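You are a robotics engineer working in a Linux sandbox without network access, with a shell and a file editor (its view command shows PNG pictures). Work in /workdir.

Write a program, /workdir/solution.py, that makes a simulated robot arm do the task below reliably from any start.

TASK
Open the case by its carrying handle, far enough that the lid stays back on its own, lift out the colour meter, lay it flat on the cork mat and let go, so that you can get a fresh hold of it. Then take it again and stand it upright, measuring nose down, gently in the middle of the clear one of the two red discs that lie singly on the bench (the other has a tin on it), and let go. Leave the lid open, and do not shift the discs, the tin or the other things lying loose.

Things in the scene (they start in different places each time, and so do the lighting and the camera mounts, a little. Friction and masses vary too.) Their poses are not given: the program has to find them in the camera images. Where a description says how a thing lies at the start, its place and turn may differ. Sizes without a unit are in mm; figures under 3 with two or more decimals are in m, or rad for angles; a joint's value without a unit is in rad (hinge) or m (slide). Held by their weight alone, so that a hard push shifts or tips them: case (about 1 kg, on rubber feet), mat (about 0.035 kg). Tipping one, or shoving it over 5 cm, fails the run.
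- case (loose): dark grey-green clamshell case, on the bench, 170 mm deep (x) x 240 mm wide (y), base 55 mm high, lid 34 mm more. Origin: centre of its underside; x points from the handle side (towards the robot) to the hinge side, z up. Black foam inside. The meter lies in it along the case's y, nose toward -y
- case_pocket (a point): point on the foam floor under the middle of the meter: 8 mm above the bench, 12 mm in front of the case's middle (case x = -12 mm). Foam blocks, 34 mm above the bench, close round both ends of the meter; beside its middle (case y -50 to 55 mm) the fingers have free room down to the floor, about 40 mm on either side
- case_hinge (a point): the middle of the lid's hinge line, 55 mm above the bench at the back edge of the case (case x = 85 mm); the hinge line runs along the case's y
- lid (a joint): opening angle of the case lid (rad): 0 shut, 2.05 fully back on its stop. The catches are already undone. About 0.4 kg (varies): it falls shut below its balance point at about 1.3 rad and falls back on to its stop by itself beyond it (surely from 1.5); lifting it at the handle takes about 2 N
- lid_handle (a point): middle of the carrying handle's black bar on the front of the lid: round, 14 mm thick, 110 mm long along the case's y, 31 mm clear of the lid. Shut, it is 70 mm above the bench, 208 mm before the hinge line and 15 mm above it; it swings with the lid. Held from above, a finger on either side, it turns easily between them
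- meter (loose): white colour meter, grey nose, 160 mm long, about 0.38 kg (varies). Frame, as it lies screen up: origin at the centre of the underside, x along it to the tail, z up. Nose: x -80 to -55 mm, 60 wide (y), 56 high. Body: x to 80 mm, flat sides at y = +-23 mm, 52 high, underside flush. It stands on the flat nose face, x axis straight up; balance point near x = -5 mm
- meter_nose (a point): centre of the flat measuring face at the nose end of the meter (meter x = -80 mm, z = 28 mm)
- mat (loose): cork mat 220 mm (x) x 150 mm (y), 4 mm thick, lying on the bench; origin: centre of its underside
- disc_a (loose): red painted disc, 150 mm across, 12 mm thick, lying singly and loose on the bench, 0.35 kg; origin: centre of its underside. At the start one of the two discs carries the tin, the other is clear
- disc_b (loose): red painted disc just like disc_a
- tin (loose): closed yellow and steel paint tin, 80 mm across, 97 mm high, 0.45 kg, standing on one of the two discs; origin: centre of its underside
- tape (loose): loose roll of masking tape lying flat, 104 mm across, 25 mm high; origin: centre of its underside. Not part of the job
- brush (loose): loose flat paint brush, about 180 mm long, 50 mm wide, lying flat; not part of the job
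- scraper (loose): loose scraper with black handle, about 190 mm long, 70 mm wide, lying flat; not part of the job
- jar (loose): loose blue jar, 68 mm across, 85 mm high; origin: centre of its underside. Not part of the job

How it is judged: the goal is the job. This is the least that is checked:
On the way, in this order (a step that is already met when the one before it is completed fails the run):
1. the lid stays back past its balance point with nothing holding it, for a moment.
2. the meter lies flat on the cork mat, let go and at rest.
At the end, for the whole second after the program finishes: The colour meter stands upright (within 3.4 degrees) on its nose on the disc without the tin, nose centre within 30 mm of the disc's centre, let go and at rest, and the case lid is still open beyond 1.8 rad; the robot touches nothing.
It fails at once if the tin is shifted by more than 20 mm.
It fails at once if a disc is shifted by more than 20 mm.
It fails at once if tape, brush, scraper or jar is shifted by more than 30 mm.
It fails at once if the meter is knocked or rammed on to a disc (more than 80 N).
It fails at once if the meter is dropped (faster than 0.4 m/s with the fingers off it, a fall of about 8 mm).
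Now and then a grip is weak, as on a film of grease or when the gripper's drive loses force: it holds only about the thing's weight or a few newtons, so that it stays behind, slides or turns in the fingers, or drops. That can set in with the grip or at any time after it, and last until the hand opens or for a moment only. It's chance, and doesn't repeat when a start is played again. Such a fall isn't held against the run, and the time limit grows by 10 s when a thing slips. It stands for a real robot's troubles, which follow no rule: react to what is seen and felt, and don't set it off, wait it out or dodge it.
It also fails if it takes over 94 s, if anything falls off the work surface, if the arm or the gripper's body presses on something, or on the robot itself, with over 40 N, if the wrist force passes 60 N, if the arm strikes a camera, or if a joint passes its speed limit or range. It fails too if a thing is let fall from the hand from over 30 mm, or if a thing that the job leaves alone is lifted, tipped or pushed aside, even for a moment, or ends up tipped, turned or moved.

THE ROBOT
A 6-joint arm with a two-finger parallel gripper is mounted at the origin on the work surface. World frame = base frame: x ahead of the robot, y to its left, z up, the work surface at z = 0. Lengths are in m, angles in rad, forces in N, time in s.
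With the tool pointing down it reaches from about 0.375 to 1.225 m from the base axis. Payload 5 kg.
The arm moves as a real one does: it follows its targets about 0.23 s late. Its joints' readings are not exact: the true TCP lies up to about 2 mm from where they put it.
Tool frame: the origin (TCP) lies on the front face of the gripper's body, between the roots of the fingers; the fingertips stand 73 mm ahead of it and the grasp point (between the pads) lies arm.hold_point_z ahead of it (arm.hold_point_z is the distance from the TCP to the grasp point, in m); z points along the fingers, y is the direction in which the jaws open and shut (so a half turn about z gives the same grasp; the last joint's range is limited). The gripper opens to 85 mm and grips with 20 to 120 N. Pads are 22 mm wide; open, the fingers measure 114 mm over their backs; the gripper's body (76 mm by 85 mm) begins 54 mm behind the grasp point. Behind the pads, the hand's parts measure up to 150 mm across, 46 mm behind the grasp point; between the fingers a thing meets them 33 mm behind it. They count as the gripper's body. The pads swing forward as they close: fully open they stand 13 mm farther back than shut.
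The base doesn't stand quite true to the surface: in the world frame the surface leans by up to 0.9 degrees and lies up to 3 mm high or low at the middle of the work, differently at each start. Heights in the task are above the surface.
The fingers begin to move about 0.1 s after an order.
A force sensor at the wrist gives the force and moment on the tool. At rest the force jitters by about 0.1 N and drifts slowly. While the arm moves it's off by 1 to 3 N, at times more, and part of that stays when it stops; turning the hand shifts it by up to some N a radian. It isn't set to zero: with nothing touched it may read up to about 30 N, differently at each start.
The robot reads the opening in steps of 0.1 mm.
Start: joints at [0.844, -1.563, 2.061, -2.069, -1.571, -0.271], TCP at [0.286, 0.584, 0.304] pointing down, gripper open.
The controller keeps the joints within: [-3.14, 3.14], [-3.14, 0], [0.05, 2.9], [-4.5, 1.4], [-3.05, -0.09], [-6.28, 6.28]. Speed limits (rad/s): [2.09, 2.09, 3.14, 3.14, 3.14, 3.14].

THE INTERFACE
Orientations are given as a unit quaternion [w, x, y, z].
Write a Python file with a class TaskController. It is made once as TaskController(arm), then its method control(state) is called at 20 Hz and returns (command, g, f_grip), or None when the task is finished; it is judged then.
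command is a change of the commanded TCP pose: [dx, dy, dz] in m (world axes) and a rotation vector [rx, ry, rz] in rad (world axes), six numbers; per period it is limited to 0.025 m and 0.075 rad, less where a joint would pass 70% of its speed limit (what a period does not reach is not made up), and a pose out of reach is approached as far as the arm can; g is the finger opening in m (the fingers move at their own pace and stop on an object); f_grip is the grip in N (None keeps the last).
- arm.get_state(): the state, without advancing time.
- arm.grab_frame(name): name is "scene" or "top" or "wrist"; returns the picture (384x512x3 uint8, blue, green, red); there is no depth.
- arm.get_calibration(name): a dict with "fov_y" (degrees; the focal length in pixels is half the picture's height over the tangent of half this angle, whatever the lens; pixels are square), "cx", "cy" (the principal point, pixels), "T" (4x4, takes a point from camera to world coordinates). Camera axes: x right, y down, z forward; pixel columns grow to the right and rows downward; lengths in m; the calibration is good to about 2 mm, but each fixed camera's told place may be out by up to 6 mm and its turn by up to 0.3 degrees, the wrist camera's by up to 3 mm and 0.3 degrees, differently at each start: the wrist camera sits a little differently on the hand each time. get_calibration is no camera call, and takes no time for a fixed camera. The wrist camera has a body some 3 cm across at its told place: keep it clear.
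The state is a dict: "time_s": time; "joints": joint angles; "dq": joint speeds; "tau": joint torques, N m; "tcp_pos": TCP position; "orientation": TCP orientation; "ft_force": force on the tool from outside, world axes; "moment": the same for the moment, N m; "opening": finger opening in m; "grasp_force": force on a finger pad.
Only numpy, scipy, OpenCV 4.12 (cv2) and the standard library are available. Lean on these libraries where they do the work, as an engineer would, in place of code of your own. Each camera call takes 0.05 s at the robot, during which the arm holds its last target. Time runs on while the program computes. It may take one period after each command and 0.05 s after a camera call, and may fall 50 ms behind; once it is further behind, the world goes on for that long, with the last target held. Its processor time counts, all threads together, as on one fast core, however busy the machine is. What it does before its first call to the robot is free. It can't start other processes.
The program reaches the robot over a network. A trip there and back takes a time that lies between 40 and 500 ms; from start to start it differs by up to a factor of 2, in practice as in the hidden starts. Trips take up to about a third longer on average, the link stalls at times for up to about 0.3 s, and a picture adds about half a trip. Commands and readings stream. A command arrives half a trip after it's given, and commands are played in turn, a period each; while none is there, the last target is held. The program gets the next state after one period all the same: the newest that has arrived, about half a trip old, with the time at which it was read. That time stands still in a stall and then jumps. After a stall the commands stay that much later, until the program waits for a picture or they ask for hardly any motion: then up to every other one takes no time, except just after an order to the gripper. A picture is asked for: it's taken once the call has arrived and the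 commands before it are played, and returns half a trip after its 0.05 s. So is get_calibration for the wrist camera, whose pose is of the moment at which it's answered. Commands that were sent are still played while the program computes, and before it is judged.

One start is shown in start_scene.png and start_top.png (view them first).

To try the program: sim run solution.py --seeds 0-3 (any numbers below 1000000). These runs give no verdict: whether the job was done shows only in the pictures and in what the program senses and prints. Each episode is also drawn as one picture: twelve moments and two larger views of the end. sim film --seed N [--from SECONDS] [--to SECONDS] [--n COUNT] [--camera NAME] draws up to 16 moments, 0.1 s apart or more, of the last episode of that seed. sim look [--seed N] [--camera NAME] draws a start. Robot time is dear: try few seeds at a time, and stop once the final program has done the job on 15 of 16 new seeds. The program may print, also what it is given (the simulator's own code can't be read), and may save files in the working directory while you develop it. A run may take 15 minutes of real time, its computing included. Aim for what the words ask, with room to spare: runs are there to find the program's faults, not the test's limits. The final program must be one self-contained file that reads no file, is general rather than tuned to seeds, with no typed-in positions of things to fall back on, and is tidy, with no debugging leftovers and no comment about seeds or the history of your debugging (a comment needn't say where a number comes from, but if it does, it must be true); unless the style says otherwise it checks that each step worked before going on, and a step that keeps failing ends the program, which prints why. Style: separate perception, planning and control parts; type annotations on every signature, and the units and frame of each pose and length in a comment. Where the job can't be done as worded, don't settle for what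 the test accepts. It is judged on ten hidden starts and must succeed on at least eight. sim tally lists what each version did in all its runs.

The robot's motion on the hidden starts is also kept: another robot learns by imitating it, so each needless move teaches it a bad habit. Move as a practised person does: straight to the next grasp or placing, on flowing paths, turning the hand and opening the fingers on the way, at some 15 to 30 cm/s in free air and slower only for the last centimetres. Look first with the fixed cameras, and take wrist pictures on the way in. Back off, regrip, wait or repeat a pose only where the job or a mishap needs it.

View /workdir/start_scene.png

View /workdir/start_top.png

```bash
cd /workdir; ls -la; sim --help; sim run --help; sim look --help; sim film --help; nproc; python3 -c "import cv2,scipy,numpy;print(cv2.__version__,scipy.__version__,numpy.__version__)"; python3 --version
```

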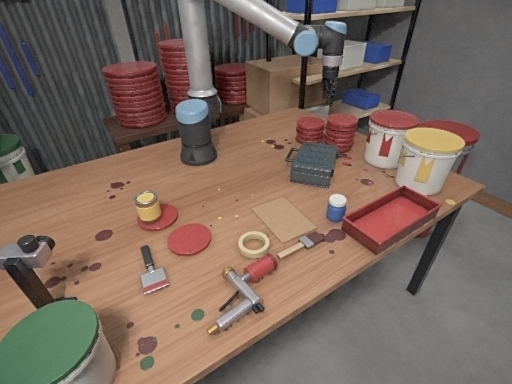

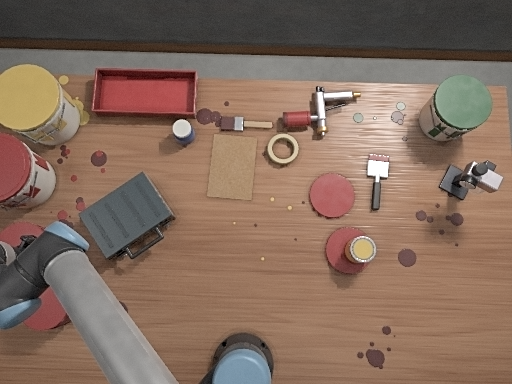

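```text
total 568
drwxr-xr-x  3 agent agent   4096 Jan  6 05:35 .
drwxr-xr-x 23 root  root    4096 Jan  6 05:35 ..
drwxr-xr-x  2 agent agent   4096 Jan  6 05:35 pics
-rw-r--r--  1 agent agent 287595 Jan  1  1970 start_scene.png
-rw-r--r--  1 agent agent 275376 Jan  1  1970 start_top.png
usage: sim [-h] {run,look,film,tally} ...

positional arguments:
  {run,look,film,tally}

options:
  -h, --help            show this help message and exit
usage: sim run [-h] [--seeds SEEDS] [--film] program

positional arguments:
  program

options:
  -h, --help     show this help message and exit
  --seeds SEEDS
  --film
usage: sim look [-h] [--seed SEED] [--camera CAMERA]

options:
  -h, --help       show this help message and exit
  --seed SEED
  --camera CAMERA
usage: sim film [-h] [--seed SEED] [--from START] [--to STOP] [--n N]
                [--camera CAMERA]

options:
  -h, --help       show this help message and exit
  --seed SEED
  --from START
  --to STOP
  --n N
  --camera CAMERA
4
4.12.0 1.16.1 2.3.5
Python 3.13.15
```

```bash
cd /workdir; for s in 0 1 2 3 4 5; do sim look --seed $s --camera top; done; sim look --seed 0; sim look --seed 0 --camera wrist; ls pics; sim tally
```

```text
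picture: /workdir/pics/look_1.png
picture: /workdir/pics/look_2.png
picture: /workdir/pics/look_3.png
picture: /workdir/pics/look_4.png
picture: /workdir/pics/look_5.png
picture: /workdir/pics/look_6.png
picture: /workdir/pics/look_7.png
picture: /workdir/pics/look_8.png
look_1.png
look_2.png
look_3.png
look_4.png
look_5.png
look_6.png
look_7.png
look_8.png
no runs yet
```

```bash
cd /workdir; python3 -c "
import cv2,numpy as np
I=[cv2.imread(f'pics/look_{i}.png') for i in range(1,9)]
print([i.shape for i in I])
I=[cv2.resize(i,(512,384)) for i in I]
I.append(I[0]*0)
cv2.imwrite('m.png',np.vstack([np.hstack(I[k*3:k*3+3]) for k in range(3)]))"
```

View /workdir/m.png

```text
[(384, 512, 3), (384, 512, 3), (384, 512, 3), (384, 512, 3), (384, 512, 3), (384, 512, 3), (384, 512, 3), (384, 512, 3)]
```

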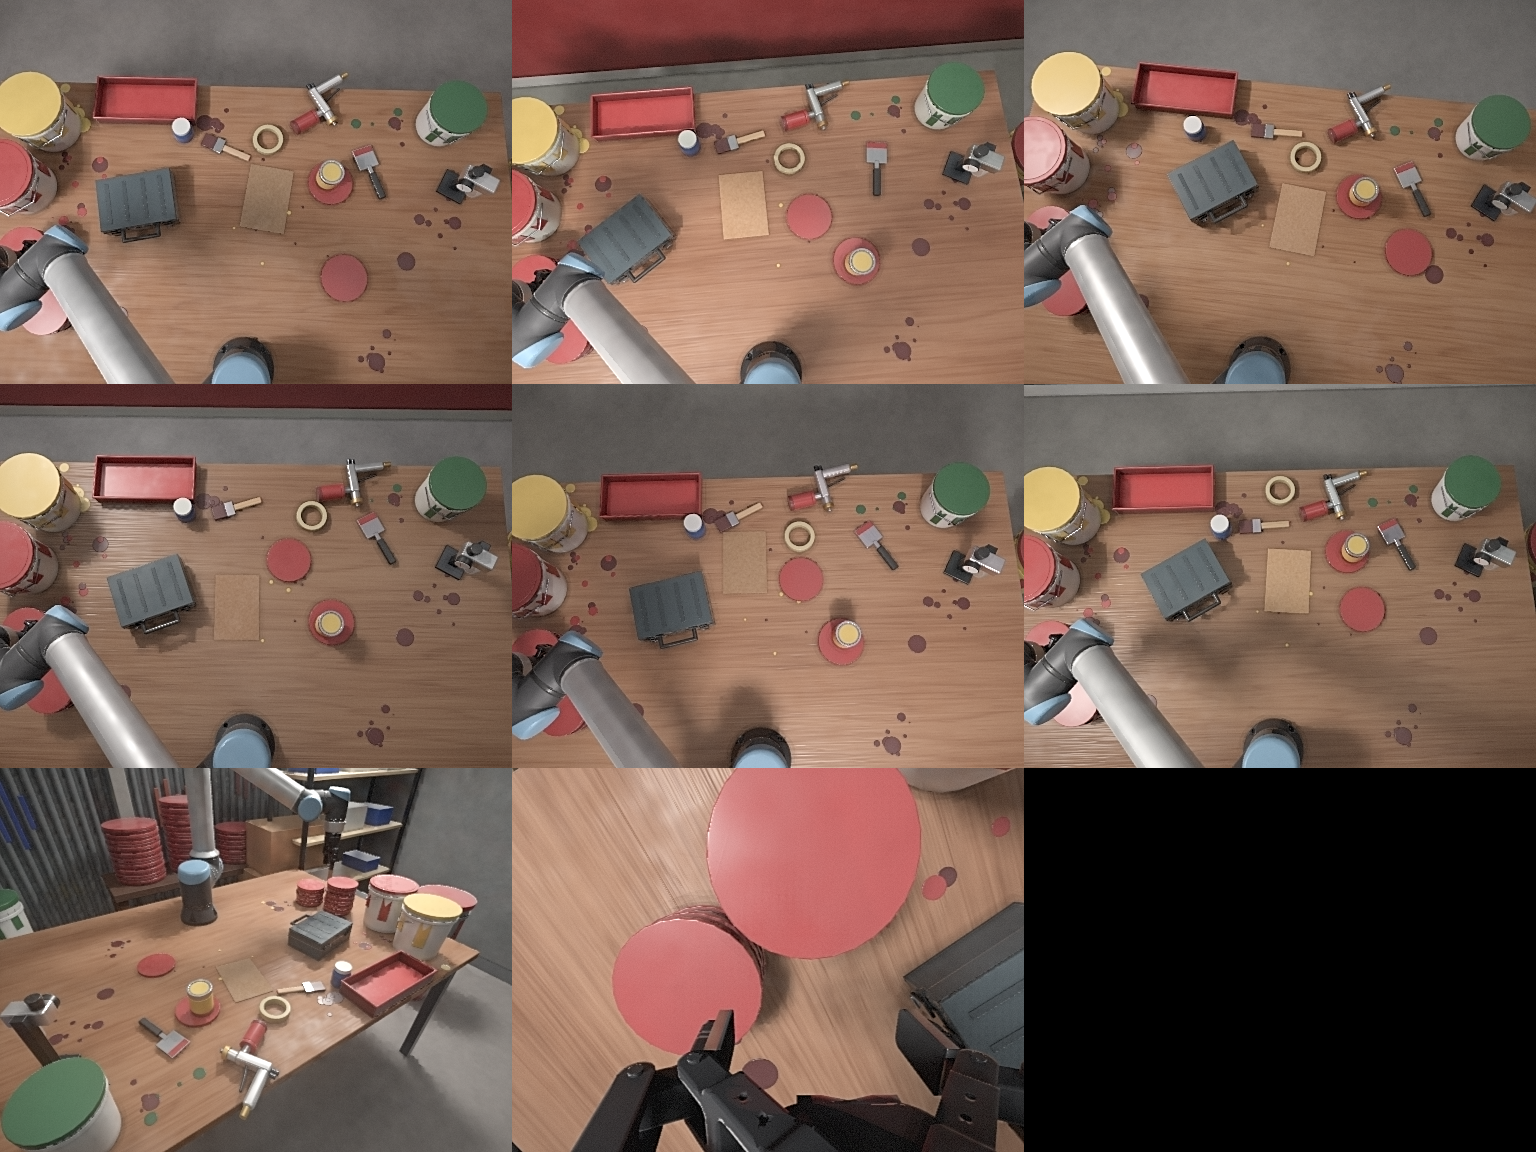

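```bash
cd /workdir; mkdir -p data; cat > probe.py <<'E'
import numpy as np, pickle, time, os
class TaskController:
    def __init__(s, arm):
        s.arm=arm
    def control(s, st):
        a=s.arm
        d={n:(a.grab_frame(n),a.get_calibration(n)) for n in('top','scene','wrist')}
        d['st']=st
        np.set_printoptions(precision=4,suppress=True)
        k=int(d['top'][0].sum())
        print(k,st,a.hold_point_z,[x for x in dir(a) if x[0]!='_'])
        for n in('top','scene','wrist'):print(n,d[n][1])
        print(a.get_state()['time_s'])
        pickle.dump(d,open(f'/workdir/data/s_{k}.pkl','wb'))
        return None
E
time sim run probe.py --seeds 0-2; ls data
```

```text
seed 0: ran (1.84 s)
  peaks (forces smoothed over 0.04 s; joint_speed as a share of its limit): {'wrist_N': 0.03, 'joint_speed': 0.0}
  printed:
    66345125 {'time_s': 0.0, 'joints': array([ 0.844 , -1.5633,  2.0612, -2.0688, -1.5708, -0.271 ]), 'dq': array([ 0.0003, -0.0003, -0.0008, -0.0006, -0.0006, -0.0002]), 'tau': array([ -0.0548, -42.4587, -41.3367,  -4.1137,  -0.0128,   0.0017]), 'tcp_pos': array([0.2861, 0.5836, 0.3039]), 'orientation': array([-0.    ,  0.8486,  0.5291,  0.    ]), 'ft_force': array([  5.5693,  10.8969, -18.2645]), 'moment': array([ 0.2509, -0.3197, -0.1129]), 'grasp_force': 0.0, 'opening': 0.085344} 0.0539 ['Unreachable', 'get_calibration', 'get_state', 'grab_frame', 'hold_point_z']
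    top {'fov_y': 46.395850295264324, 'cx': 251.37185748837763, 'cy': 188.64315799175225, 'T': array([[ 0.0196, -0.976 ,  0.2167,  0.2448],
           [-0.9998, -0.0182,  0.0087, -0.027 ],
           [-0.0046, -0.2168, -0.9762,  1.4957],
           [ 0.    ,  0.    ,  0.    ,  1.    ]])}
    scene {'fov_y': 67.21039404803258, 'cx': 254.72369205957352, 'cy': 195.34538970203084, 'T': array([[ 0.5476,  0.5121, -0.6617,  1.279 ],
           [ 0.8367, -0.3234,  0.442 , -0.5017],
           [ 0.0123, -0.7957, -0.6055,  0.7317],
           [ 0.    ,  0.    ,  0.    ,  1.    ]])}
    wrist {'fov_y': 70.01811180954377, 'cx': 260.69755178769543, 'cy': 191.45357046808283, 'T': array([[ 0.8983, -0.4211, -0.1257,  0.2984],
           [-0.4395, -0.8611, -0.2557,  0.6581],
           [-0.0005,  0.2849, -0.9585,  0.3741],
           [ 0.    ,  0.    ,  0.    ,  1.    ]])}
    0.5083
seed 1: ran (1.76 s)
  peaks (forces smoothed over 0.04 s; joint_speed as a share of its limit): {'wrist_N': 0.03, 'joint_speed': 0.0}
  printed:
    68139985 {'time_s': 0.0, 'joints': array([ 0.844 , -1.5633,  2.0612, -2.0688, -1.5708, -0.271 ]), 'dq': array([-0.0002,  0.0003, -0.0006, -0.0004,  0.0012,  0.0006]), 'tau': array([ -0.677 , -41.3418, -41.6673,  -4.1436,  -0.0142,   0.0036]), 'tcp_pos': array([0.2861, 0.5837, 0.3039]), 'orientation': array([-0.    ,  0.8486,  0.5291,  0.0001]), 'ft_force': array([  1.6759, -10.251 ,  -4.706 ]), 'moment': array([-0.0966,  0.0536, -0.1327]), 'grasp_force': 0.0, 'opening': 0.085344} 0.0539 ['Unreachable', 'get_calibration', 'get_state', 'grab_frame', 'hold_point_z']
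    top {'fov_y': 46.395850295264324, 'cx': 251.37185748837763, 'cy': 188.64315799175225, 'T': array([[-0.0862, -0.9738,  0.2103,  0.2621],
           [-0.9963,  0.0842, -0.0188,  0.0074],
           [ 0.0006, -0.2111, -0.9775,  1.4786],
           [ 0.    ,  0.    ,  0.    ,  1.    ]])}
    scene {'fov_y': 67.21039404803258, 'cx': 254.72369205957352, 'cy': 195.34538970203084, 'T': array([[ 0.5631,  0.5103, -0.65  ,  1.272 ],
           [ 0.8261, -0.369 ,  0.4259, -0.4742],
           [-0.0225, -0.7768, -0.6294,  0.7252],
           [ 0.    ,  0.    ,  0.    ,  1.    ]])}
    wrist {'fov_y': 70.01811180954377, 'cx': 260.69755178769543, 'cy': 191.45357046808283, 'T': array([[ 0.8983, -0.4211, -0.1257,  0.2984],
           [-0.4395, -0.8611, -0.2557,  0.6581],
           [-0.0005,  0.2849, -0.9585,  0.3741],
           [ 0.    ,  0.    ,  0.    ,  1.    ]])}
    0.425
seed 2: ran (1.83 s)
  peaks (forces smoothed over 0.04 s; joint_speed as a share of its limit): {'wrist_N': 0.03, 'joint_speed': 0.0}
  printed:
    66436006 {'time_s': 0.0, 'joints': array([ 0.844 , -1.5633,  2.0612, -2.0688, -1.5708, -0.271 ]), 'dq': array([ 0.    , -0.0002,  0.0005,  0.0004,  0.0012, -0.0011]), 'tau': array([  0.1002, -42.7216, -41.26  ,  -4.1067,  -0.0104,  -0.0026]), 'tcp_pos': array([0.2861, 0.5837, 0.3039]), 'orientation': array([-0.    ,  0.8486,  0.5291,  0.    ]), 'ft_force': array([ -0.4147,  -4.0192, -15.6376]), 'moment': array([ 0.1603,  0.2009, -0.0541]), 'grasp_force': 0.0, 'opening': 0.085344} 0.0539 ['Unreachable', 'get_calibration', 'get_state', 'grab_frame', 'hold_point_z']
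    top {'fov_y': 46.395850295264324, 'cx': 251.37185748837763, 'cy': 188.64315799175225, 'T': array([[ 0.1088, -0.9691,  0.2212,  0.2377],
           [-0.994 , -0.1037,  0.0344, -0.0378],
           [-0.0104, -0.2236, -0.9746,  1.4745],
           [ 0.    ,  0.    ,  0.    ,  1.    ]])}
    scene {'fov_y': 67.21039404803258, 'cx': 254.72369205957352, 'cy': 195.34538970203084, 'T': array([[ 0.5581,  0.5153, -0.6503,  1.2494],
           [ 0.8294, -0.3239,  0.4552, -0.4769],
           [ 0.024 , -0.7934, -0.6082,  0.7242],
           [ 0.    ,  0.    ,  0.    ,  1.    ]])}
    wrist {'fov_y': 70.01811180954377, 'cx': 260.69755178769543, 'cy': 191.45357046808283, 'T': array([[ 0.8983, -0.4211, -0.1257,  0.2984],
           [-0.4395, -0.8611, -0.2557,  0.6581],
           [-0.0005,  0.2849, -0.9585,  0.3741],
           [ 0.    ,  0.    ,  0.    ,  1.    ]])}
    0.5083
3 run
s_66345125.pkl
s_66436006.pkl
s_68139985.pkl

real	0m2.745s
user	0m0.021s
sys	0m0.008s
```

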